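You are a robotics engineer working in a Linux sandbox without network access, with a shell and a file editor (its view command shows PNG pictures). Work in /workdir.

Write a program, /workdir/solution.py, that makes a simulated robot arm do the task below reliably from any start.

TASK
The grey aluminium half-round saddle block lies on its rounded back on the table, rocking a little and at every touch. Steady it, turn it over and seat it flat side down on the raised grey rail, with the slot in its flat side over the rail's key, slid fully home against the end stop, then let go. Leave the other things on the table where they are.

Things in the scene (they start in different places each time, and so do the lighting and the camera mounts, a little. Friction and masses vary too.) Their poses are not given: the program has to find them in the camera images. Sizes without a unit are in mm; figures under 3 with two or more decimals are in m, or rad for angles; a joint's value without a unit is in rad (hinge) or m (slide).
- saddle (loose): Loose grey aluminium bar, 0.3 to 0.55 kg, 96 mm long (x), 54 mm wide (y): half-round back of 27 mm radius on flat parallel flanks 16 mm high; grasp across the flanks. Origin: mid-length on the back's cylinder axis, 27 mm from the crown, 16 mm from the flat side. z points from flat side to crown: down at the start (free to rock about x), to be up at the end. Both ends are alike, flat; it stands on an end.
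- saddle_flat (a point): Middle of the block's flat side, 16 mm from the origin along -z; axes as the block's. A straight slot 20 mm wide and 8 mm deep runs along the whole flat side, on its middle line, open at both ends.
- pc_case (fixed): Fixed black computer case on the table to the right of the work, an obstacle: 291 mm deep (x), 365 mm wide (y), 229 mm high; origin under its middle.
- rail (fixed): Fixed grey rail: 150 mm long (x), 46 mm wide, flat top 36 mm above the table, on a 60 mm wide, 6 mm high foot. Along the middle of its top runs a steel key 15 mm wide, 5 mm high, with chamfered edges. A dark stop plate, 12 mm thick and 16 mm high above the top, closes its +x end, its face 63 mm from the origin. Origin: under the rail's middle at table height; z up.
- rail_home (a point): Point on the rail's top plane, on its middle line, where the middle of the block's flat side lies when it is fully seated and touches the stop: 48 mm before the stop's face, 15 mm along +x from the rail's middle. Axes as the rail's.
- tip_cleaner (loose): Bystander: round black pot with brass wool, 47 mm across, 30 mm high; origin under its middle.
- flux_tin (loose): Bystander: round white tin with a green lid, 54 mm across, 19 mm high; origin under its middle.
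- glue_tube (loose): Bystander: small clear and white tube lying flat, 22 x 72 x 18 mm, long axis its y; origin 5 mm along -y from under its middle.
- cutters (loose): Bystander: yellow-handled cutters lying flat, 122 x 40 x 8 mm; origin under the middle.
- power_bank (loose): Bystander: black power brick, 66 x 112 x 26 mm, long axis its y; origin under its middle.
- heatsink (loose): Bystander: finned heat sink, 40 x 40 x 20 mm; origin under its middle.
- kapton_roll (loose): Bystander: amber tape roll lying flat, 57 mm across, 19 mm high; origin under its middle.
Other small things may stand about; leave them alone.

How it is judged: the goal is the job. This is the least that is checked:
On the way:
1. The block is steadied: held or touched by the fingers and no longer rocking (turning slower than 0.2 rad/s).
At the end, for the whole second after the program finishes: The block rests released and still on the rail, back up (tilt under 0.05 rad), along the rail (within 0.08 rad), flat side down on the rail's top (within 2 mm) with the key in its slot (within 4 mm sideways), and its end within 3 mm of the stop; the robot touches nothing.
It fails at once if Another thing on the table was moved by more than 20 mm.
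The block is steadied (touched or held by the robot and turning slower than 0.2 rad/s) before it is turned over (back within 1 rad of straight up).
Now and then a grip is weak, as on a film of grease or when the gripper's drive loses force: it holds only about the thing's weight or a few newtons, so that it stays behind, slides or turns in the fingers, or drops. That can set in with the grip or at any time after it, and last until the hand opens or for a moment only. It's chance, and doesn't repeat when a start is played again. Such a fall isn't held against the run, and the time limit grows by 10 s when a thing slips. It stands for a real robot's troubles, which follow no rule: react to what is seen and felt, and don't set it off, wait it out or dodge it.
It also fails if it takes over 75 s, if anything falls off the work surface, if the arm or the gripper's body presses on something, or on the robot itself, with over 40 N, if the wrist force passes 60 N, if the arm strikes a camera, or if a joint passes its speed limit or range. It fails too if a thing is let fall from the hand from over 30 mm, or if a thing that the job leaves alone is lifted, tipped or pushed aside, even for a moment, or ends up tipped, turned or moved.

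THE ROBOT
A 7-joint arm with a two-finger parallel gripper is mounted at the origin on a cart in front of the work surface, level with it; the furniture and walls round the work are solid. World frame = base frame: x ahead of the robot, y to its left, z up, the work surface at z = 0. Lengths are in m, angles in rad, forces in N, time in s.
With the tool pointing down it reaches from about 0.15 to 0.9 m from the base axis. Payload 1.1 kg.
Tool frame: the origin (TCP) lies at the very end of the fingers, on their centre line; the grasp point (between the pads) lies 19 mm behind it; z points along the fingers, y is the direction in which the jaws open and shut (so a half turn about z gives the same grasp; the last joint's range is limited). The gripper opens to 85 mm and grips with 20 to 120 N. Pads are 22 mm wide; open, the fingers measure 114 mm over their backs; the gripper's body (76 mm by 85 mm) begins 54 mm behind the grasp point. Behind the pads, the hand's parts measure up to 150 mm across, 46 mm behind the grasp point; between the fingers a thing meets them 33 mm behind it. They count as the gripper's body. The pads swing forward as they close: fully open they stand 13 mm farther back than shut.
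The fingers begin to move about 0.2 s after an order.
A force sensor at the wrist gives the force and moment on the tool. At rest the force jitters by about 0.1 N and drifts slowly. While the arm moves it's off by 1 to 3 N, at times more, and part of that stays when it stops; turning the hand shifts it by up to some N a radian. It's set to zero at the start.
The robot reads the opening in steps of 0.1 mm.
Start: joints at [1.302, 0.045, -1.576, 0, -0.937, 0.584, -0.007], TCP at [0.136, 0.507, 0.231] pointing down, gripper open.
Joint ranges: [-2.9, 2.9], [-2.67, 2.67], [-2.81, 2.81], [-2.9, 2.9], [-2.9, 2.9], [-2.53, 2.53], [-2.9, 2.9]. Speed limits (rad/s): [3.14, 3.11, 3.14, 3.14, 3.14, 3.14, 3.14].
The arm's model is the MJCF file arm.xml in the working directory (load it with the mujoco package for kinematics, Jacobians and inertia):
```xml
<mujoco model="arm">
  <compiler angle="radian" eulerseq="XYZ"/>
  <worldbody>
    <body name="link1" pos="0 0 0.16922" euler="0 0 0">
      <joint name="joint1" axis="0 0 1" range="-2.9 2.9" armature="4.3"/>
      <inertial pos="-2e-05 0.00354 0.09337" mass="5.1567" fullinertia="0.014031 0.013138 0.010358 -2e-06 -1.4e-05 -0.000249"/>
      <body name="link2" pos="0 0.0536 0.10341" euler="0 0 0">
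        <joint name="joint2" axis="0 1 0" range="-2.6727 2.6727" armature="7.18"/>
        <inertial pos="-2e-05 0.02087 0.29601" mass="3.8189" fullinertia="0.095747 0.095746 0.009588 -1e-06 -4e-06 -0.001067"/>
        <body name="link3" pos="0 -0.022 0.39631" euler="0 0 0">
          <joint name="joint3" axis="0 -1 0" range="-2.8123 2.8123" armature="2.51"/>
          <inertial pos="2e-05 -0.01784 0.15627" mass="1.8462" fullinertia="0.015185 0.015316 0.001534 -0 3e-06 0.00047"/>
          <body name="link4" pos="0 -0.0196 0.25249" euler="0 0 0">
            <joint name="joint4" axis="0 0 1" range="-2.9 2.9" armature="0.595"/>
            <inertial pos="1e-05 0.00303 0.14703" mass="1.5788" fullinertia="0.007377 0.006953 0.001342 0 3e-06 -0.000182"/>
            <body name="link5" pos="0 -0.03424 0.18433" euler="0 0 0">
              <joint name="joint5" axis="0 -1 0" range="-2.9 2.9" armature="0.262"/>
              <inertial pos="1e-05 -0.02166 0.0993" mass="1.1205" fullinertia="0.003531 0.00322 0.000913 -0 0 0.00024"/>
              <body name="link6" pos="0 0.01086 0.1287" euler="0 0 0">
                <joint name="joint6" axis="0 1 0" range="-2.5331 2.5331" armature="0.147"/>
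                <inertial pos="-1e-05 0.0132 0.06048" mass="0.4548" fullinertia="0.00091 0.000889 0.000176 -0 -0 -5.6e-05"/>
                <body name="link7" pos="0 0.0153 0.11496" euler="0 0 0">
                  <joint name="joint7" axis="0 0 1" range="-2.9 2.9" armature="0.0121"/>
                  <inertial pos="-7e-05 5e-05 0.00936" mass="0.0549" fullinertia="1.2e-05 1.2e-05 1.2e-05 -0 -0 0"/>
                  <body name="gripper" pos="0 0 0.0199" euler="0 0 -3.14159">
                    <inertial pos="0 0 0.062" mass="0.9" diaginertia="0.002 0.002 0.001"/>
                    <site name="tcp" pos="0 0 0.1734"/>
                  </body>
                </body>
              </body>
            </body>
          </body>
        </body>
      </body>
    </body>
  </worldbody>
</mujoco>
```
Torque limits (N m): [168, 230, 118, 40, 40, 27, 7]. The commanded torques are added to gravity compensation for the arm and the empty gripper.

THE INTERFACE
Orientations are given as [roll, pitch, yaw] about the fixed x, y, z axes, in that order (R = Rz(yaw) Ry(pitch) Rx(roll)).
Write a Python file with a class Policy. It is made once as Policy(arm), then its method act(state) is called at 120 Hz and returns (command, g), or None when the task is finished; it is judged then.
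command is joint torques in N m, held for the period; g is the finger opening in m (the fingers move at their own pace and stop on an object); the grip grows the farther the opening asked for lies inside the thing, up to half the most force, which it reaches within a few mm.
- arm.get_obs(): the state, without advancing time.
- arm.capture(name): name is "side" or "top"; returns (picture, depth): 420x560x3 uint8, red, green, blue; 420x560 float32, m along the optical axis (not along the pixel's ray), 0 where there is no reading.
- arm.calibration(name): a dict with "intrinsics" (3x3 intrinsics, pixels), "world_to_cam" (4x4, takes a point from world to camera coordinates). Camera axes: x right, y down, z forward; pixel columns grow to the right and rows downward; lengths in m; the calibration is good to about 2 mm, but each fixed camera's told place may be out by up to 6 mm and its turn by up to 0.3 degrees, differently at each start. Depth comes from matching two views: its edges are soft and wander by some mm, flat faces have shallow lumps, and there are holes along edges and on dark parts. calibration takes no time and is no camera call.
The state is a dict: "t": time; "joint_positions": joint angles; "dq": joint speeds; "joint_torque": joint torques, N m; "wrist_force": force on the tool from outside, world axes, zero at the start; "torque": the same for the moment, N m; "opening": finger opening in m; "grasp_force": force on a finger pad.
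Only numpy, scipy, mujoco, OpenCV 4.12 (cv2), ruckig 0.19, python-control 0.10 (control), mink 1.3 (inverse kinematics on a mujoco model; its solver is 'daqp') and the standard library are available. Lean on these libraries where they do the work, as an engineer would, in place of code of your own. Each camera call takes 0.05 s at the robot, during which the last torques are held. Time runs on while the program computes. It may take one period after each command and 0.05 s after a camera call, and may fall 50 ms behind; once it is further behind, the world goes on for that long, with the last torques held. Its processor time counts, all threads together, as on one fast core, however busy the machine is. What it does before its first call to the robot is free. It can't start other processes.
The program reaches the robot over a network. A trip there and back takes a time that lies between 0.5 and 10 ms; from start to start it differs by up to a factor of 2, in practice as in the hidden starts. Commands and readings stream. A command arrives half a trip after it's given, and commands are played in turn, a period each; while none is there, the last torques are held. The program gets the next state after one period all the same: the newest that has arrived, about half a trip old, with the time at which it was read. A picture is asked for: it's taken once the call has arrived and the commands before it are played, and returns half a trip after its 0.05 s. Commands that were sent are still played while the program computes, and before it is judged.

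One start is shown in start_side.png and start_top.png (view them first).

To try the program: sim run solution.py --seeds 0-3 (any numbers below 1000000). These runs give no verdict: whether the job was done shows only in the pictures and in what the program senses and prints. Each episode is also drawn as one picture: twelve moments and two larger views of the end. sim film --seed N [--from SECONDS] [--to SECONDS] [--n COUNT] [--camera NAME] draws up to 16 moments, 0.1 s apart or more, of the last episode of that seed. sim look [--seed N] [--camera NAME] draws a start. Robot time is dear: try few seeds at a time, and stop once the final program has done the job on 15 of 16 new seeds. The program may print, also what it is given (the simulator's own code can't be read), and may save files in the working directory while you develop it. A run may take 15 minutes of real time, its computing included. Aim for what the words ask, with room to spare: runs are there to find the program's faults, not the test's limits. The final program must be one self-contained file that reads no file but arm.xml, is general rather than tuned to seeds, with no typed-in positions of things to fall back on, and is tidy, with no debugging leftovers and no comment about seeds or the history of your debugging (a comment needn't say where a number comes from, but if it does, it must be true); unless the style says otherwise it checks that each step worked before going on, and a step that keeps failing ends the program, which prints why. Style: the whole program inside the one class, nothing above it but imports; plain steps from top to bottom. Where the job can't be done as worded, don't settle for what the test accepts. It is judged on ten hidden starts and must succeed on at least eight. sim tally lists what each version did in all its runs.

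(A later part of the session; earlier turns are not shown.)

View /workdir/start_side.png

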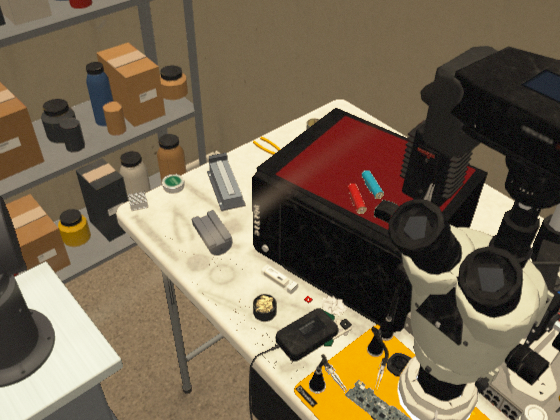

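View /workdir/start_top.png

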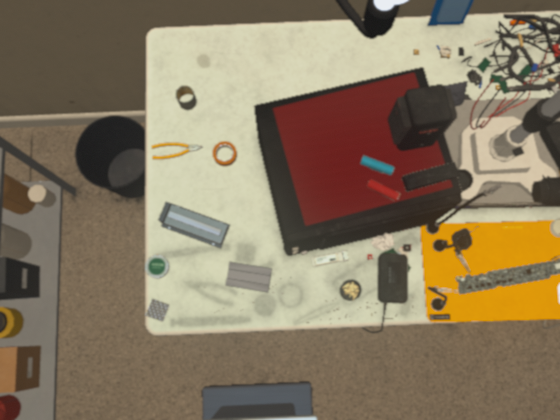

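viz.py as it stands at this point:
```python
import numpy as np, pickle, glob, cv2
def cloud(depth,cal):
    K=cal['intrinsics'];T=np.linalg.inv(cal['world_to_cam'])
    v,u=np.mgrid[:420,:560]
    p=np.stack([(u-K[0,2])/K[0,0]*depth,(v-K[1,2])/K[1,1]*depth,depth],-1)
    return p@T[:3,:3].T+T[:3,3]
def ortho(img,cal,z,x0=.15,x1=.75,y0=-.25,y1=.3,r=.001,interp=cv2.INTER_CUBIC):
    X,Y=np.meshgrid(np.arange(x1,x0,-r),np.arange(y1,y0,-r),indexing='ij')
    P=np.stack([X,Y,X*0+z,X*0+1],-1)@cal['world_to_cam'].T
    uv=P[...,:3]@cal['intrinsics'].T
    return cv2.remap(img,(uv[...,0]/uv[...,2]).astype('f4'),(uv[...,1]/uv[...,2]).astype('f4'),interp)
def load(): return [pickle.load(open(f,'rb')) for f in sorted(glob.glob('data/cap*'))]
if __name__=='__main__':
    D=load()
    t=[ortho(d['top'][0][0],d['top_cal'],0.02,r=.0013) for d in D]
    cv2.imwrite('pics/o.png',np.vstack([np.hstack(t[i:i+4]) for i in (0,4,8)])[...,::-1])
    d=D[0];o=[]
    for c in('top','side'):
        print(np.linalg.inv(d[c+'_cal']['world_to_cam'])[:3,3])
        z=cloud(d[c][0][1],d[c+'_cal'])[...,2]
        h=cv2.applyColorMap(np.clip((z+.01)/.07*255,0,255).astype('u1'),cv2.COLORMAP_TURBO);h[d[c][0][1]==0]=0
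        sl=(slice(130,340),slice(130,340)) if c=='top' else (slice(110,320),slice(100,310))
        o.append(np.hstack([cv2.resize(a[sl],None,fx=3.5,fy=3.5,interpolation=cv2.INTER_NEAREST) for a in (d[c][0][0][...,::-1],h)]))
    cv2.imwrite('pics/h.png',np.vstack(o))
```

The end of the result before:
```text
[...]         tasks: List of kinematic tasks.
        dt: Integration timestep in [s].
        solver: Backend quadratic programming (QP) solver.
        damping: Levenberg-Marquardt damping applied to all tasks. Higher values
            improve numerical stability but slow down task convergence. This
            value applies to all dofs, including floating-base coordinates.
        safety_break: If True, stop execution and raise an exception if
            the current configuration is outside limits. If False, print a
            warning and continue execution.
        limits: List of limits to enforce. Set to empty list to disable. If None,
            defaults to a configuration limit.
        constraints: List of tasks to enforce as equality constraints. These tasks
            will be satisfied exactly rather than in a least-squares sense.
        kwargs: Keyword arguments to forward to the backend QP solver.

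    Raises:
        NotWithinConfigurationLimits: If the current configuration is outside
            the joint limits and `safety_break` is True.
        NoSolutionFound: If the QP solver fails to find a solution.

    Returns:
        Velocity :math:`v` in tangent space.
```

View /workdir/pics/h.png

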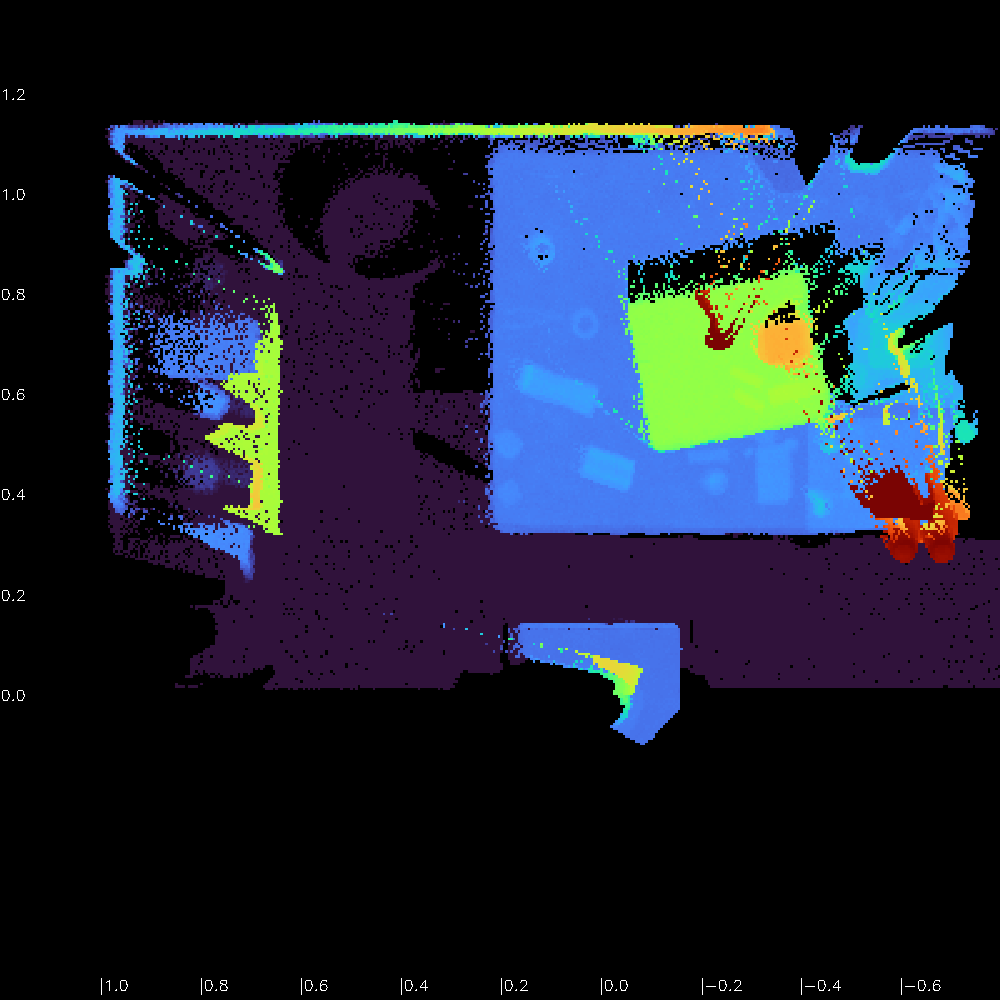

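```bash
cd /workdir; cat > t1.py <<'E'
import numpy as np, pickle, time, mujoco, mink
from scipy.spatial.transform import Rotation as Rot
class Policy:
    def __init__(s, arm):
        s.arm=arm; s.m=mujoco.MjModel.from_xml_path('arm.xml'); s.d=mujoco.MjData(s.m)
        s.cfg=mink.Configuration(s.m)
        s.task=mink.FrameTask('tcp','site',1.,.3,lm_damping=0); s.post=mink.PostureTask(s.m,cost=1e-3,gain=.02)
        s.lim=[mink.ConfigurationLimit(s.m)]
        s.gen=s.run(); s.q=None; s.g=.085; s.I=np.zeros(7); s.log=[]; s.caps=[]
    def fk(s,q):
        s.d.qpos[:]=q; mujoco.mj_kinematics(s.m,s.d); return s.d.site_xpos[0].copy(), s.d.site_xmat[0].reshape(3,3).copy()
    def act(s, st):
        s.st=st
        if s.q is None: s.q=np.array(st['joint_positions']); s.v=np.zeros(7); s.cfg.update(s.q); s.post.set_target(np.array([.3,.2,-1.6,0,-.7,.7,0]))
        q0=s.q.copy()
        try: next(s.gen)
        except StopIteration:
            pickle.dump((s.log,s.caps),open(f'data/t1_{int(time.time()*1000)}.pkl','wb')); return None
        v=(s.q-q0)*120; a=(v-s.v)*120; s.v=v
        q=st['joint_positions'];dq=st['dq']
        s.d.qpos[:]=q; s.d.qvel[:]=v; mujoco.mj_forward(s.m,s.d); b=s.d.qfrc_bias.copy(); s.d.qvel[:]=0; mujoco.mj_forward(s.m,s.d); b-=s.d.qfrc_bias
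        M=np.zeros((7,7))
        for i in range(7): mujoco.mj_mulM(s.m,s.d,M[i],np.eye(7)[i])
        e=q0-v*.008-q; w=24.
        s.I+=e/120
        tau=M@(a+w*w*e+1.6*w*(v-dq)+w*w*5*s.I)+b
        s.log.append(dict(st,qr=q0,v=v,tau=tau,g=s.g))
        return tau,s.g
    def wait(s,T):
        for _ in range(int(T*120)): yield
    def move(s,p,R,T):
        p0,R0=s.fk(s.q); w=Rot.from_matrix(R@R0.T).as_rotvec(); n=int(T*120)
        for i in range(1,n+1):
            u=i/n;u=u**3*(10-15*u+6*u*u)
            s.task.set_target(mink.SE3.from_rotation_and_translation(mink.SO3.from_matrix(Rot.from_rotvec(w*u).as_matrix()@R0),p0+u*(np.array(p)-p0)))
            s.post.gain=.03*np.sin(np.pi*i/n)**2
            s.cfg.integrate_inplace(mink.solve_ik(s.cfg,[s.task,s.post],1,'daqp',limits=s.lim),1); s.q=s.cfg.q.copy(); yield
    def cap(s):
        yield from s.wait(.5)
        d={'st':s.st,'fk':s.fk(s.st['joint_positions'])}
        for c in('top','side'):
            d[c]=s.arm.capture(c); d[c+'_cal']=s.arm.calibration(c); yield
        s.caps.append(d); print(np.round(s.q,2), np.round(s.st['wrist_force'],2), np.round(s.st['torque'],3),np.round((d['fk'][0]-s.fk(s.q)[0])*1e3,2))
    def run(s):
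        p,R=s.fk(s.q); print(R)
        yield from s.cap()
        sg=1
        def L(deg):
            a=np.radians(deg); z=np.array([0,-np.sin(a),-np.cos(a)]); y=np.array([sg,0,0.]); return np.c_[np.cross(y,z),y,z]
        sg=np.sign(R[0,1])
        yield from s.move([.41,.10,.09],L(55),3); yield from s.cap()
        s.g=0; yield from s.wait(.8); yield from s.cap()
        yield from s.move([.41,.08,.08],L(78),1.2); yield from s.cap()
        s.g=.085; yield from s.wait(.8); yield from s.cap()
        s.g=.054
        yield from s.move([.43,.04,.14],L(0),2); yield from s.cap()
        yield from s.move([.41,.04,.12],L(-30),1.2); yield from s.cap()
        yield from s.move([.41,.10,.09],L(55),2); yield from s.cap()
E
sim run t1.py --seeds 0-0
cat > v3.py <<'E'
from viz import *
log,caps=pickle.load(open(sorted(glob.glob('data/t1*'))[-1],'rb'))
o=[]
for c in('top','side'):
  r=[]
  for d in caps[1:5]:
    cal=d[c+'_cal'];uv=cal['intrinsics']@(cal['world_to_cam']@np.r_[d['fk'][0],1])[:3];u,v=uv[:2]/uv[2]
    im=cv2.getRectSubPix(d[c][0],(91,91),(u-15,v));im=cv2.resize(im,None,fx=5,fy=5,interpolation=cv2.INTER_CUBIC);cv2.circle(im,(302,227),2,(255,0,0));r.append(im)
  o.append(np.hstack(r))
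  r=[]
  for d in caps[1:5]:
    cal=d[c+'_cal'];uv=cal['intrinsics']@(cal['world_to_cam']@np.r_[d['fk'][0],1])[:3];u,v=uv[:2]/uv[2]
    z=cloud(d[c][1],cal)[...,2];h=cv2.applyColorMap(np.clip((z+.01)/.2*255,0,255).astype('u1'),cv2.COLORMAP_TURBO)[...,::-1].copy();h[d[c][1]==0]=0
    im=cv2.getRectSubPix(h,(91,91),(round(u-15),round(v)));r.append(cv2.resize(im,None,fx=5,fy=5,interpolation=0))
  o.append(np.hstack(r))
cv2.imwrite('pics/h.png',np.vstack(o)[...,::-1])
np.set_printoptions(linewidth=200,suppress=True)
for l in log[::24]: print('%.2f'%l['t'],np.round((l['qr']-l['joint_positions'])*1e3,1),np.round(l['wrist_force'],1),np.round(l['torque'],2),round(l['opening']*1e3,1),round(l['grasp_force'],1),np.round(l['tau'],1))
E
python v3.py
```

```text
seed 0: ran (17.31 s, 0.06 s of it while the program computed)
  peaks (forces smoothed over 0.04 s; joint_speed as a share of its limit): {'wrist_N': 0.64, 'joint_speed': 0.56}
  printed:
    [[ 2.58825444e-01  9.65924001e-01 -4.62351424e-04]
     [ 9.65923009e-01 -2.58825842e-01 -1.38734005e-03]
     [-1.45973355e-03 -8.75169738e-05 -9.99998931e-01]]
    [ 1.3   0.05 -1.58  0.   -0.94  0.58 -0.01] [ 0.03 -0.1  -0.  ] [-0.004 -0.002  0.007] [-0.   -0.   -0.01]
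    [ 0.8   0.42 -1.78 -0.61 -0.85  0.86 -0.6 ] [-0.34 -0.18 -0.71] [ 0.544 -0.    -0.013] [ 0.2 -0.  -0.1]
    [ 0.8   0.42 -1.78 -0.61 -0.85  0.86 -0.6 ] [-0.29 -0.2  -0.66] [ 0.549  0.01  -0.011] [ 0.2 -0.  -0.1]
    [ 0.86  0.71 -1.69 -0.75 -0.89  1.03 -0.49] [-0.34 -0.25 -0.71] [ 0.664 -0.002 -0.013] [-0.01 -0.02  0.1 ]
    [ 0.86  0.71 -1.69 -0.75 -0.89  1.03 -0.49] [-0.38 -0.4  -0.52] [ 0.65   0.002 -0.006] [0.08 0.09 0.36]
    [ 0.08 -0.15 -1.96 -0.   -0.78  0.54 -1.49] [-0.33  0.22 -0.13] [ 0.005 -0.001 -0.003] [ 0.37  0.13 -0.12]
    [-0.38 -0.09 -2.05  0.49 -0.76  0.65 -2.09] [-0.07  0.1   0.26] [-0.322  0.001 -0.001] [0.13 0.04 0.06]
    [ 0.8   0.42 -1.79 -0.61 -0.84  0.87 -0.6 ] [-0.16 -0.36 -0.45] [ 0.539  0.004 -0.002] [0.01 0.05 0.17]
seed 0 drawn, picture: /workdir/pics/film_13_0.png
1 run
0.00 [0. 0. 0. 0. 0. 0. 0.] [0. 0. 0.] [-0. -0. -0.] 85.3 0.0 [ 0.6  0.4  0.3  0.   0.  -0.  -0. ]
0.20 [ 0. -0.  0.  0.  0. -0.  0.] [-0.1 -0.  -0.2] [-0.01  0.01  0.  ] 85.3 0.0 [ 0.3 -0.1  0.3  0.   0.   0.   0. ]
0.40 [-0. -0.  0.  0. -0. -0.  0.] [ 0. -0. -0.] [-0.01 -0.    0.01] 85.0 0.0 [-0.6  0.4 -0.2  0.  -0.  -0.   0. ]
0.70 [-0.1 -0.  -0.1 -0.   0.1  0.2 -0.2] [-0.1 -0.1 -0. ] [-0.  0.  0.] 85.0 0.0 [-2.3 -0.  -0.8 -0.1  0.   0.1 -0. ]
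0.90 [-1.3 -0.4 -2.3 -1.   2.4  6.6 -6.1] [-0.4  0.1 -0.1] [ 0.03  0.02 -0.  ] 85.0 0.0 [-6.7 -2.3 -7.3 -1.1  0.2  1.3 -0.1]
1.10 [ -1.   -1.3  -1.9  -2.1   6.3   6.  -22.3] [-0.2  0.2 -0.3] [ 0.04  0.01 -0.  ] 85.0 0.0 [ -7.4 -11.3  -6.4  -1.9   1.4   1.2  -0.3]
1.30 [ -1.5  -0.6  -1.2  -0.9   2.1   3.3 -12. ] [-1.5  0.1 -0.3] [ 0.07  0.01 -0.  ] 85.0 0.0 [-7.6 -7.5 -6.5 -1.9  1.3  1.2 -0.3]
1.50 [-2.   3.3 -0.4 -1.4  0.7  3.4 -5.6] [0.2 1.4 0. ] [ 0.11  0.02 -0.  ] 85.0 0.0 [-6.8 16.  -6.2 -2.   1.3  1.2 -0.3]
1.70 [-2.3  1.9 -0.8 -2.1  0.1  2.5 -4.8] [-0.3  0.4 -0.3] [ 0.16 -0.01  0.  ] 85.0 0.0 [-6.4 13.9 -6.5 -2.2  1.2  1.1 -0.3]
1.90 [-2.5  1.7 -1.  -3.  -0.2  1.6 -4.5] [ 0.5 -0.3 -0.2] [ 0.23 -0.02 -0.  ] 85.0 0.0 [-5.6 15.  -6.1 -2.2  1.3  1.1 -0.3]
2.10 [-2.4  2.  -1.  -3.7 -0.4  0.7 -3.5] [-0.6  0.2  1. ] [ 0.29 -0.01 -0.01] 85.0 0.0 [-5.6 13.9 -6.2 -2.1  1.3  1.  -0.3]
2.30 [-2.2  2.4 -0.9 -4.   0.1  0.2 -1.9] [-0.2  1.5  0.8] [ 0.36 -0.02  0.  ] 85.0 0.0 [-5.1 13.7 -6.1 -2.1  1.3  1.  -0.3]
2.50 [-2.   2.5 -0.8 -3.9  0.3 -0.1 -0.3] [-0.8 -0.3 -1.1] [ 0.41 -0.02 -0.  ] 85.0 0.0 [-4.2 12.3 -5.7 -1.8  1.3  1.1 -0.3]
2.70 [-1.8  2.4 -0.5 -3.3  0.4 -0.6  0.8] [-0.3  0.7 -1.7] [ 0.46 -0.02  0.  ] 85.0 0.0 [-4.2 10.8 -5.3 -1.8  1.3  0.9 -0.3]
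2.90 [-1.3  1.8 -0.3 -2.4 -0.1 -3.   1.3] [ 0.4 -1.1 -0.2] [ 0.51 -0.01  0.01] 85.0 0.0 [-3.6  9.  -5.4 -1.5  1.3  0.5 -0.3]
3.10 [-0.8  1.1 -0.1 -1.4 -0.7 -5.5  1.2] [ 0.6  0.6 -0.2] [ 0.51 -0.02  0.01] 85.0 0.0 [-4.   7.6 -4.9 -1.5  1.3 -0.1 -0.2]
3.30 [-0.3  0.4 -0.1 -0.5 -1.  -7.1  0.9] [-0.1 -0.7 -0.9] [ 0.54 -0.   -0.  ] 85.0 0.0 [-4.4  8.5 -4.9 -1.5  1.4 -0.9 -0.2]
3.50 [ 0.1 -0.1  0.   0.2 -0.7 -3.9  0.6] [-0.2  0.1 -0.7] [ 0.54  0.   -0.01] 85.0 0.0 [-3.9  8.5 -5.3 -1.5  1.3 -1.  -0.2]
3.70 [ 0.2 -0.2  0.   0.3 -0.6 -0.8  0.5] [-0.4 -0.2 -0.7] [ 0.55 -0.   -0.01] 85.0 0.0 [-4.5  9.5 -5.5 -1.6  1.1 -1.  -0.2]
3.90 [ 0.2 -0.2  0.   0.3 -0.6 -0.3  0.5] [-0.3 -0.3 -0.8] [ 0.54 -0.   -0.  ] 85.0 0.0 [-4.3  9.  -5.4 -1.5  1.  -1.1 -0.2]
4.10 [ 0.2 -0.2  0.   0.3 -0.6 -0.2  0.5] [-0.4 -0.2 -0.7] [ 0.54  0.01 -0.  ] 85.0 0.0 [-3.5  7.9 -5.6 -1.4  0.9 -1.1 -0.2]
4.40 [ 0.2 -0.2  0.   0.3 -0.6 -0.2  0.5] [-0.4 -0.1 -0.6] [ 0.55  0.01 -0.01] 85.0 0.0 [-3.   7.3 -5.5 -1.1  0.7 -1.  -0.2]
4.60 [ 0.2 -0.2  0.   0.3 -0.6 -0.2  0.5] [-0.3 -0.1 -0.7] [ 0.54  0.01 -0.  ] 63.4 0.0 [-2.6  6.1 -5.5 -1.   0.6 -1.  -0.2]
4.80 [ 0.2 -0.2  0.   0.3 -0.6 -0.2  0.5] [-0.3 -0.1 -0.7] [ 0.55  0.01 -0.01] 33.0 0.0 [-2.1  4.3 -5.4 -0.9  0.5 -1.1 -0.2]
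5.00 [ 0.2 -0.2  0.   0.3 -0.6 -0.2  0.5] [-0.4 -0.2 -0.6] [ 0.56 -0.   -0.01] 1.7 0.0 [-1.4  3.7 -4.8 -0.8  0.4 -1.1 -0.2]
5.20 [ 0.2 -0.2  0.   0.3 -0.6 -0.2  0.5] [-0.4 -0.2 -0.7] [ 0.55  0.01 -0.01] 0.0 0.0 [-1.2  3.3 -5.4 -0.6  0.2 -1.1 -0.2]
5.40 [ 0.2 -0.2  0.   0.3 -0.6 -0.2  0.5] [-0.4 -0.1 -0.7] [ 0.55  0.01 -0.01] 0.0 0.0 [-0.4  1.7 -4.9 -0.5  0.1 -1.1 -0.2]
5.71 [ 0.2 -0.   0.1  0.2 -0.7 -0.1  0.6] [-0.3 -0.2 -0.6] [ 0.55  0.   -0.01] 0.0 0.0 [ 1.5  8.9 -4.4 -0.6  0.  -1.  -0.2]
5.91 [ 1.6  2.6  4.7 -2.4 -3.5 10.7  9.5] [-0.2 -1.  -0. ] [ 0.52  0.02 -0.03] 0.0 0.0 [ 6.6 22.2  8.4 -2.1 -1.2  1.2 -0.1]
6.11 [ 1.2  3.8  2.8 -2.1 -3.  10.2 36.2] [-0.2  0.1 -0.2] [ 0.58  0.01 -0.01] 0.0 0.0 [ 5.9 19.   5.6 -1.8 -1.3  1.2  0.3]
6.31 [ 0.8  4.4  1.6 -2.1 -1.2  3.9 20.5] [-1.2 -0.9 -0.6] [ 0.62 -0.   -0.01] 0.0 0.0 [ 3.8 12.7  5.1 -1.6 -1.4  1.1  0.3]
6.51 [ 0.3  3.2  0.9 -1.3 -0.6  1.8  2.4] [-1.5 -0.8 -1. ] [ 0.66 -0.   -0.01] 0.0 0.0 [ 4.3  2.9  5.2 -1.6 -1.4  1.1  0.3]
6.71 [-0.   0.7  0.2 -0.2 -0.1  0.1 -2.3] [ 0.2 -0.3 -0.6] [0.68 0.   0.  ] 0.0 0.0 [ 4.7  2.5  5.4 -1.5 -1.4  1.   0.2]
6.91 [-0.2 -0.8 -0.3  0.4  0.2 -0.8 -2.5] [-0.5 -0.2 -0.6] [ 0.66 -0.01 -0.01] 0.0 0.0 [ 4.3 10.2  5.  -1.6 -1.4  1.   0.2]
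7.11 [-0.2 -0.8 -0.3  0.4  0.2 -0.8 -2.5] [-0.4 -0.2 -0.7] [ 0.67 -0.01 -0.01] 0.0 0.0 [ 4.   7.4  4.6 -1.5 -1.4  1.   0.2]
7.31 [-0.2 -0.8 -0.3  0.4  0.2 -0.8 -2.5] [-0.3 -0.3 -0.7] [ 0.66 -0.01 -0.01] 0.0 0.0 [ 3.5  2.4  4.7 -1.4 -1.3  0.9  0.2]
7.61 [-0.2 -0.8 -0.3  0.4  0.2 -0.8 -2.5] [-0.3 -0.2 -0.6] [ 0.66  0.   -0.01] 0.0 0.0 [ 2.6 -1.6  4.1 -1.2 -1.3  0.9  0.2]
7.81 [-0.2 -0.8 -0.3  0.4  0.2 -0.8 -2.5] [-0.3 -0.3 -0.7] [ 0.66  0.   -0.  ] 18.3 0.0 [ 2.2 -5.7  3.8 -1.1 -1.3  0.8  0.2]
8.01 [-0.2 -0.8 -0.3  0.4  0.2 -0.8 -2.5] [-0.3 -0.2 -0.6] [ 0.67 -0.01 -0.01] 48.2 0.0 [ 2.5 -9.3  4.1 -1.  -1.3  0.8  0.1]
8.21 [-0.2 -0.7 -0.3  0.4  0.2 -0.8 -2.5] [-0.5 -0.2 -0.6] [ 0.66  0.   -0.01] 76.8 0.0 [  1.5 -11.7   3.   -0.8  -1.3   0.7   0.1]
8.41 [-0.2 -0.2 -0.3  0.4  0.2 -0.8 -2.5] [-0.5 -0.5 -0.5] [ 0.65 -0.   -0.02] 85.0 0.0 [  0.9 -11.    2.6  -0.6  -1.2   0.6   0.1]
8.61 [-0.2 -0.1 -0.3  0.4  0.2 -0.8 -2.5] [-0.4 -0.5 -0.6] [ 0.64 -0.   -0.01] 85.0 0.0 [  0.9 -10.1   2.   -0.4  -1.2   0.5   0.1]
8.91 [-0.2 -0.  -0.3  0.4  0.2 -0.8 -2.5] [-0.4 -0.4 -0.5] [ 0.65 -0.   -0.01] 85.0 0.0 [ -0.  -12.    1.1  -0.2  -1.2   0.4   0.1]
9.11 [-1.3 -1.1 -3.1  3.2  2.1 -7.8 -6.3] [-0.7 -0.7 -0.8] [ 0.66 -0.01 -0.  ] 83.6 0.0 [ -6.6 -24.   -7.3   2.   -0.3  -1.3  -0. ]
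9.31 [ -1.2  -3.7  -2.7   2.4   8.4  -6.  -25.9] [-0.4 -1.  -1.3] [ 0.65 -0.01 -0.  ] 56.1 0.0 [ -8.1 -26.9  -7.2   1.9   1.4  -1.2  -0.3]
9.51 [ -2.1  -6.8  -3.1   2.2   3.2  -4.7 -18.6] [-1.   0.1 -1.1] [ 0.63 -0.    0.  ] 54.0 0.0 [-10.2 -27.2  -7.5   2.2   1.2  -1.3  -0.3]
9.71 [ -3.8  -8.5  -3.3   3.6   1.5  -5.4 -11.4] [-0.7 -0.2 -1.2] [ 0.54 -0.    0.  ] 54.0 0.0 [-12.2 -18.8  -7.    2.6   1.3  -1.3  -0.4]
9.91 [ -6.   -8.1  -2.5   5.5   1.   -5.  -13.6] [-0.7  1.  -1.4] [ 0.41  0.01 -0.  ] 54.0 0.0 [-12.3  -8.7  -5.7   3.    1.2  -1.2  -0.4]
10.11 [ -7.8  -5.5  -1.    7.6   0.6  -3.2 -15.8] [ 0.4 -0.7 -0.6] [0.26 0.01 0.  ] 54.0 0.0 [-8.3 -0.2 -5.6  2.9  1.3 -1.1 -0.5]
10.31 [ -7.4  -2.    0.1   7.7   0.2  -0.6 -11.1] [-0.3 -0.9 -0. ] [0.12 0.01 0.  ] 54.0 0.0 [-2.1  0.4 -5.6  1.9  1.3 -1.  -0.4]
10.51 [-4.4  0.   0.3  4.5 -0.2  1.   0. ] [-0.  -0.8  0.2] [ 0.04  0.   -0.  ] 54.0 0.0 [ 2.2 -6.1 -5.6  1.1  1.3 -1.  -0.3]
10.71 [-0.8  0.6  0.5  0.4 -0.3  1.5  8.9] [-0.1 -0.3  0.3] [ 0.01  0.01 -0.  ] 54.0 0.0 [ 1.4 -9.6 -4.7  1.   1.3 -0.9 -0.3]
10.91 [ 1.1  0.4  0.7 -1.5 -0.3  1.7 10. ] [-0.2  0.2 -0.1] [ 0.01  0.02 -0.  ] 54.0 0.0 [-4.6 -8.8 -2.9  1.5  1.3 -0.8 -0.2]
11.11 [ 1.2  0.4  0.7 -1.5 -0.3  1.7 10. ] [-0.4  0.2 -0.1] [0. 0. 0.] 54.0 0.0 [-1.7 -6.7 -1.7  1.   1.2 -0.6 -0.1]
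11.31 [ 1.2  0.4  0.7 -1.5 -0.3  1.7 10. ] [-0.4  0.2 -0.1] [0.01 0.01 0.  ] 54.0 0.0 [ 1.4 -4.3 -0.6  0.6  1.2 -0.4 -0.1]
11.61 [-0.7  0.   0.1  0.8 -0.2  1.5  6.9] [-0.6  0.2  0. ] [0.02 0.01 0.  ] 54.0 0.0 [-12.6 -10.4  -3.5   2.4   1.   -0.2  -0.1]
11.81 [ -3.9  -1.1  -2.4   5.1   1.9  -0.6 -27.8] [-0.5 -0.   0.4] [-0.01  0.   -0.  ] 54.0 0.0 [-14.9 -10.6  -7.3   3.2   1.4  -0.4  -0.4]
12.01 [ -6.7  -0.2  -1.7   7.9   2.1   8.  -26. ] [-0.1 -0.4 -0.9] [-0.11  0.01  0.  ] 54.0 0.0 [-11.    0.3  -6.7   2.6   1.3   1.4  -0.5]
12.21 [ -6.8   4.   -0.8   7.5   1.3   8.3 -14.3] [ 0.  -0.9  0.7] [-0.21  0.01  0.  ] 54.0 0.0 [-2.  16.1 -5.2  1.5  1.3  1.2 -0.4]
12.41 [-3.6  2.5 -0.4  3.4 -0.1  3.2  0.3] [-0.9  0.4 -0.3] [-0.32  0.02  0.01] 54.0 0.0 [ 1.8  6.6 -4.7  1.   1.2  1.  -0.3]
12.61 [-0.   0.7  0.1 -0.5 -0.5  0.1  9.8] [-0.3  0.3  0.2] [-0.33 -0.    0.  ] 54.0 0.0 [ 0.7  6.1 -4.9  1.1  1.2  1.  -0.2]
12.81 [ 1.1 -0.4  0.2 -1.5 -0.5 -0.9 10.5] [0.  0.3 0.4] [-0.32  0.01 -0.  ] 54.0 0.0 [-3.9 10.8 -5.8  1.4  1.1  1.  -0.2]
13.01 [ 1.1 -0.4  0.2 -1.5 -0.6 -0.9 10.5] [0.  0.1 0.3] [-0.32  0.    0.  ] 54.0 0.0 [-1.1  7.7 -5.1  0.9  1.   1.  -0.1]
13.21 [ 1.1 -0.4  0.2 -1.5 -0.5 -0.9 10.5] [-0.   0.1  0.3] [-0.32  0.   -0.  ] 54.0 0.0 [ 2.7  4.4 -4.4  0.4  0.9  0.9 -0. ]
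13.51 [ 1.6 -3.1 -0.7 -5.2  0.8 -4.4 20.5] [-0.3  0.4  0. ] [-0.33 -0.   -0.01] 54.0 0.0 [ 11.2 -18.4  -5.9  -2.5   1.4  -0.1   0.2]
13.71 [  3.7  -2.7  -0.9  -4.8  -0.3 -13.3  29.3] [-0.8 -0.5 -0.1] [-0.32  0.01 -0.  ] 54.0 0.0 [ 16.8 -16.1  -5.6  -2.9   1.4  -1.2   0.4]
13.91 [ 7.8 -2.4 -0.5 -7.8  0.8 -5.3 24.9] [-0.7 -1.1  0.3] [-0.22  0.01  0.  ] 54.0 0.0 [19.5 -5.8 -4.7 -3.8  1.2 -1.1  0.5]
14.11 [ 11.7   1.8   5.2 -12.5  -2.8  -0.6  28.9] [-0.2 -0.   1.1] [-0.08  0.02 -0.01] 54.0 0.0 [13.8 31.8  8.8 -3.4  0.7 -0.8  0.6]
14.31 [ 12.3   7.    4.8 -12.5  -9.9  15.1  22.4] [-0.1  1.1  0.8] [ 0.12 -0.01 -0.  ] 54.0 0.0 [ 2.8 31.3  7.2 -1.7 -1.8  1.7  0.6]
14.51 [ 8.1  8.6  3.9 -6.8 -3.4 12.   3. ] [-0.1  0.2  1.3] [ 0.29  0.01 -0.  ] 54.0 0.0 [-2.1 20.6  6.7 -1.1 -1.4  1.3  0.4]
14.71 [ 3.6  7.6  3.4 -2.  -1.4  6.1 -8.7] [-0.5 -0.  -0.3] [ 0.43  0.02 -0.01] 54.0 0.0 [-1.7  8.2  5.3 -1.3 -1.5  1.2  0.3]
14.91 [ 1.   4.5  2.1 -0.4 -0.6  2.5 -9.4] [-1.1 -0.8 -1.5] [ 0.51  0.   -0.01] 54.0 0.0 [-0.   1.5  4.1 -1.4 -1.4  1.1  0.3]
15.11 [-0.2  1.1  0.4  0.4 -0.   0.1 -6.6] [-0.5  0.3 -0.2] [ 0.55  0.01 -0.01] 54.0 0.0 [ 1.9 -0.1  4.4 -1.4 -1.4  1.   0.2]
15.31 [-0.6 -0.9 -0.6  0.6  0.3 -1.1 -4.4] [-0.2 -0.4 -0.5] [ 0.54 -0.    0.  ] 54.0 0.0 [ 3.7  9.7  4.9 -1.5 -1.3  1.   0.2]
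15.51 [-0.6 -1.  -0.6  0.6  0.3 -1.1 -4.4] [-0.2 -0.5 -0.5] [ 0.55 -0.01  0.  ] 54.0 0.0 [ 3.4  8.4  4.1 -1.3 -1.4  1.   0.2]
15.71 [-0.6 -1.  -0.6  0.6  0.3 -1.1 -4.4] [-0.2 -0.4 -0.4] [ 0.54 -0.01  0.01] 54.0 0.0 [ 1.4  2.1  3.7 -1.2 -1.3  0.9  0.2]
```

View /workdir/pics/h.png

View /workdir/pics/film_13_0.png

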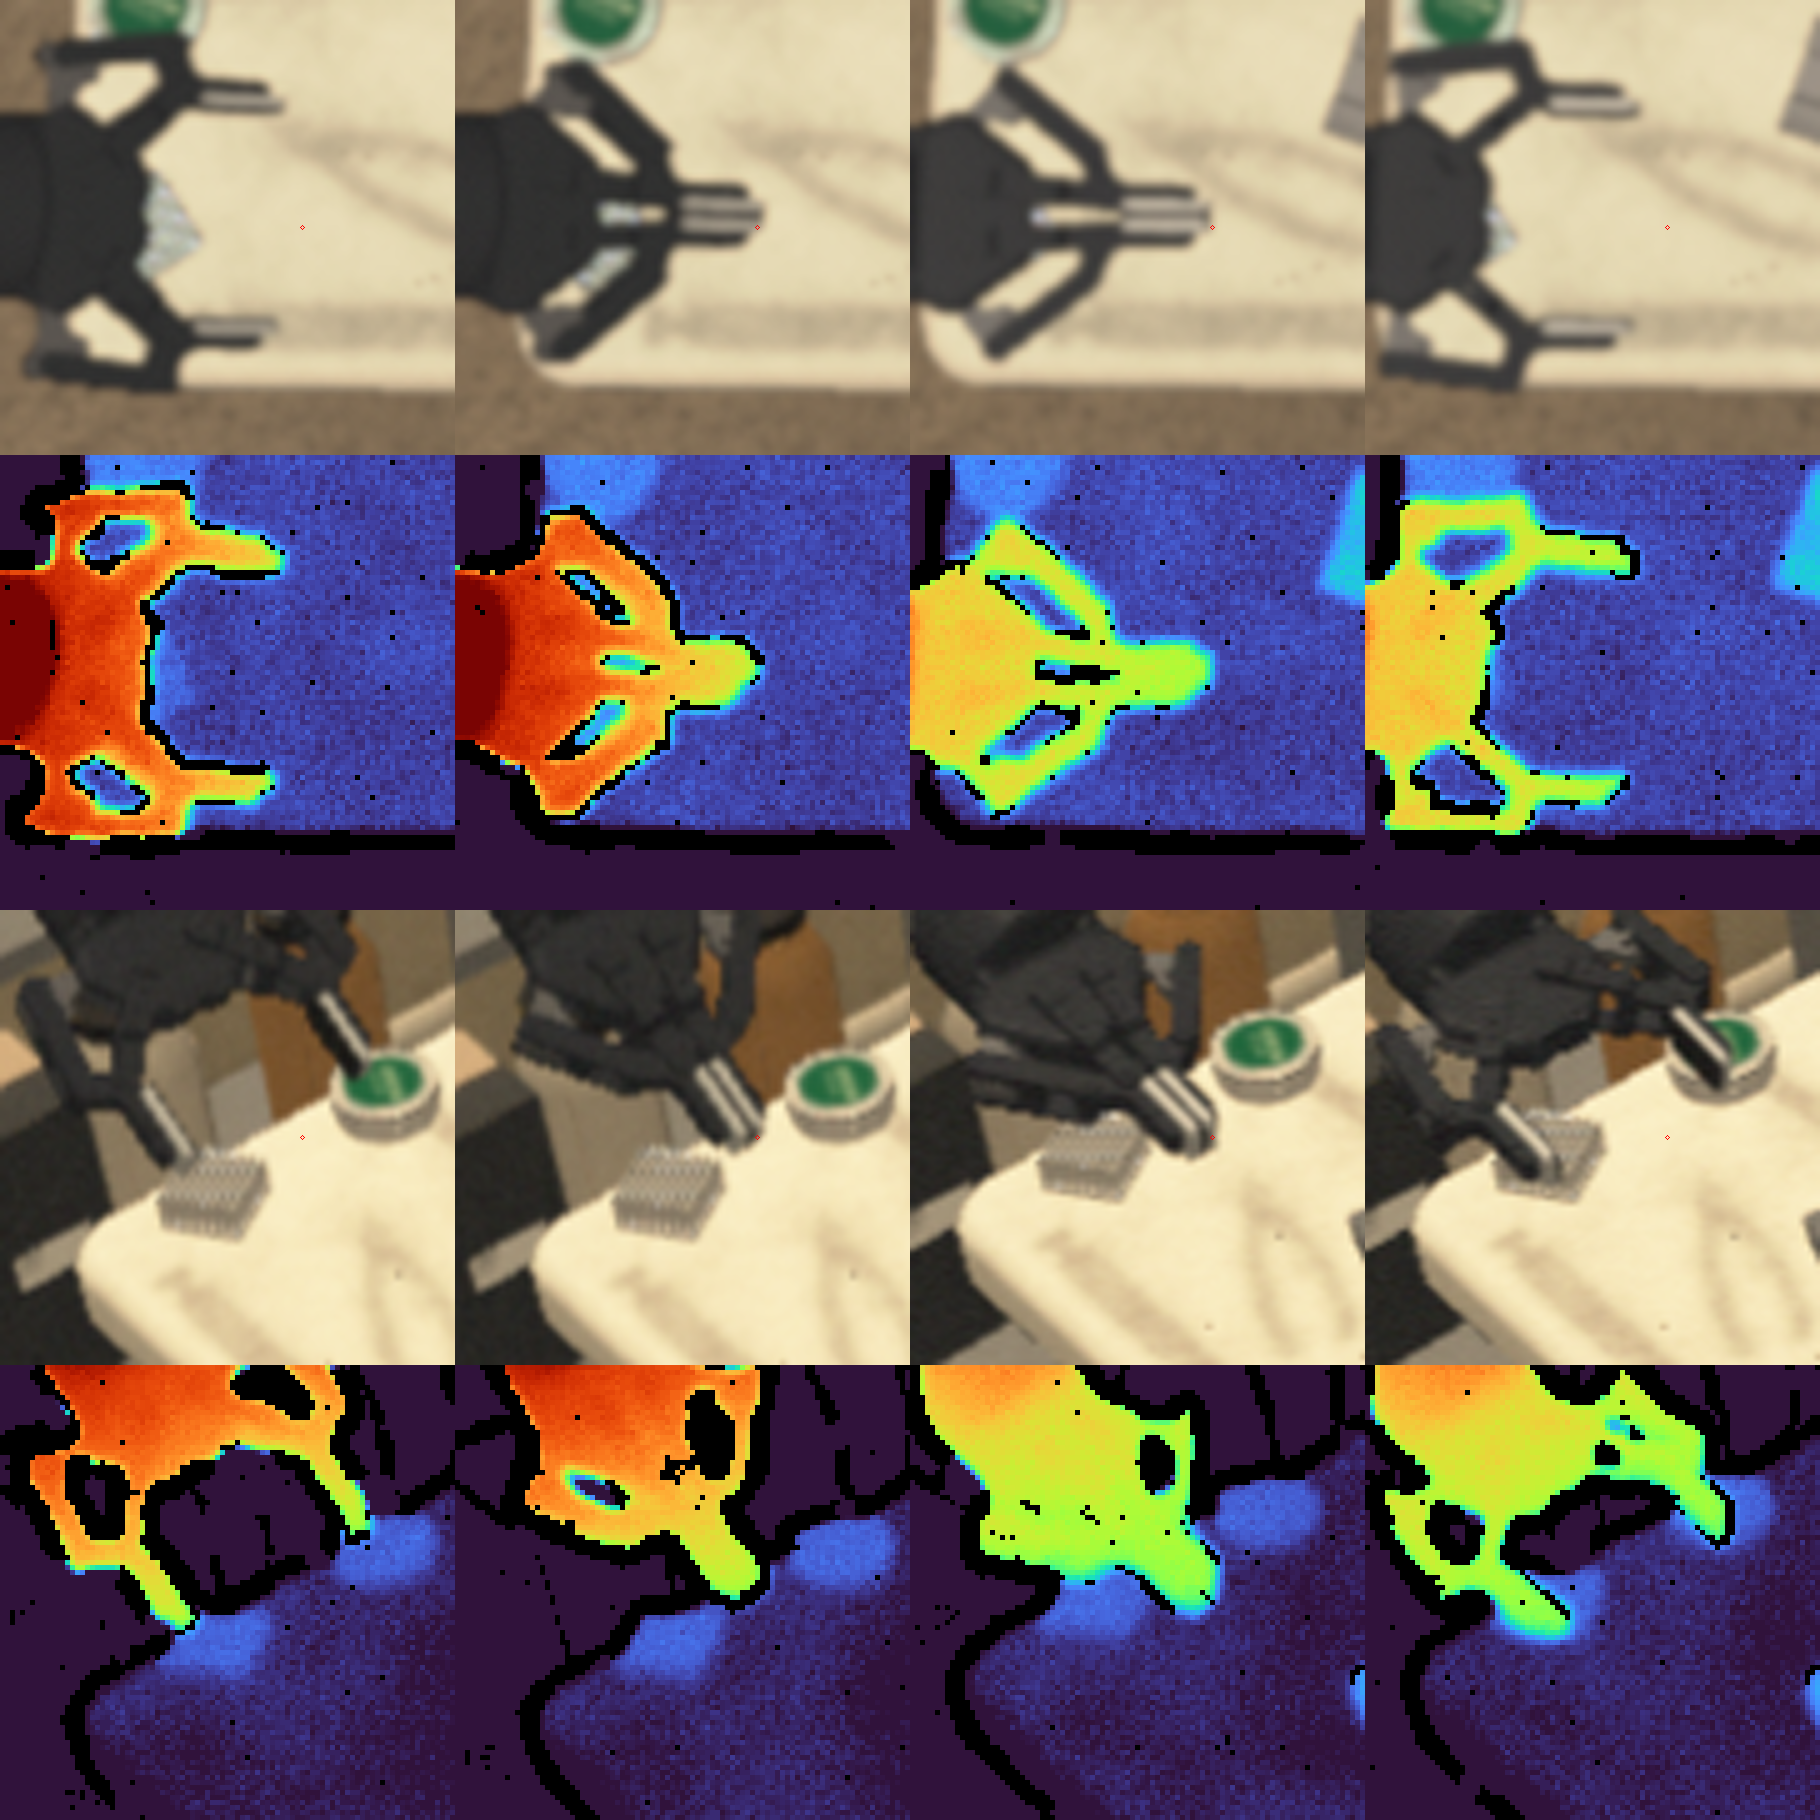

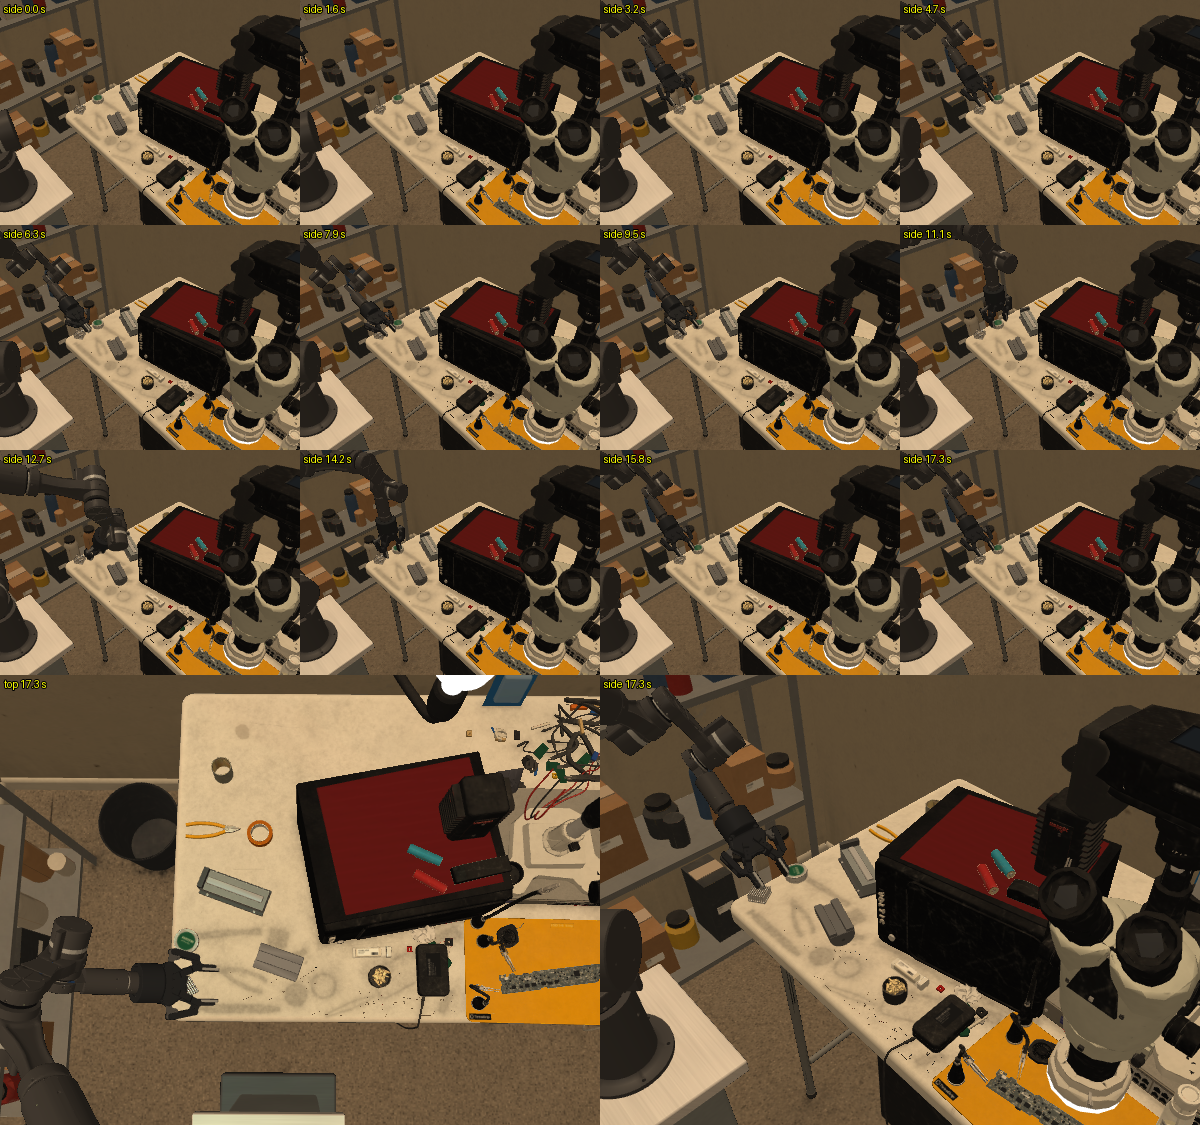

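```bash
cd /workdir; cat > v4.py <<'E'
from viz import *
D=load()
r=[]
for d in D[:3]:
    r.append(np.hstack([cv2.resize(f[0][195:305,155:285],None,fx=3.5,fy=3.5,interpolation=cv2.INTER_CUBIC) for f in d['top']]))
cv2.imwrite('pics/h.png',np.vstack(r)[...,::-1])
d=D[0]
Z=np.array([cloud(f[1],d['top_cal'])[...,2] for f in d['top']])
np.set_printoptions(linewidth=250)
for z in Z: print(np.round(z[180:222,216]*1e3).astype(int))
print(d['top'][0][0][180:222,216].T)
log,caps=pickle.load(open(sorted(glob.glob('data/t1*'))[-1],'rb'))
print([c['top'][0][100:120,170:190].mean((0,1)).round(1) for c in caps])
E
python v4.py
```

View /workdir/pics/h.png

```text
[14  1  4  6  2  3  1  5  2  4  9  8 24 33 37 33 41 38 41 43 43 47 48 41 39 50 43 39 39 36 36 35 27 24 17 10 13 12  6  3  4  6]
[ 7  4  4  4  3  2  1  3  7  6 11 20 27 32 37 37 35 40 42 45 40 46 46 44 49 42 41 43 35 42 41 38 29 20 17 11 11  8  4  7  3  2]
[   7    4    5    8    8    9    0    7   -1    0 1352   15   30   35   40   43   40   38   40   42   44   46   35   37   43   41   40   40   40   36   38   34   22   21   17    9    8    9   10    5    6    9]
[ 9  4  3 13  7  3  1  0  1  2  7 12 21 29 34 36 36 43 40 46 45 39 49 45 42 40 40 40 41 45 33 35 28 24 14 13 13  8  2  5  7  6]
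[[227 226 225 227 227 228 227 227 228 223 192 156 150 154 154 154 154 154 162 178 186 189 188 185 172 157 152 155 155 154 155 151 133 107  92  91 103 143 197 224 229 230]
 [214 213 212 214 214 215 214 214 216 206 175 149 151 157 156 156 156 154 160 176 188 195 198 195 179 159 155 159 159 158 160 154 135 106  93  95 104 135 180 209 217 217]
 [177 176 174 176 177 177 176 176 177 169 146 130 135 140 140 140 140 138 143 158 171 179 183 181 166 146 139 142 143 142 143 138 121  96  86  88  94 115 149 171 178 179]]
[array([227.6, 214.4, 177. ]), array([231.6, 218.8, 182.7]), array([231.7, 218.9, 182.9]), array([231.1, 218.2, 181.9]), array([231.1, 218.2, 181.9]), array([235.8, 224. , 189.7]), array([236.9, 225.4, 191.7]), array([231.6, 218.7, 182.7])]
```

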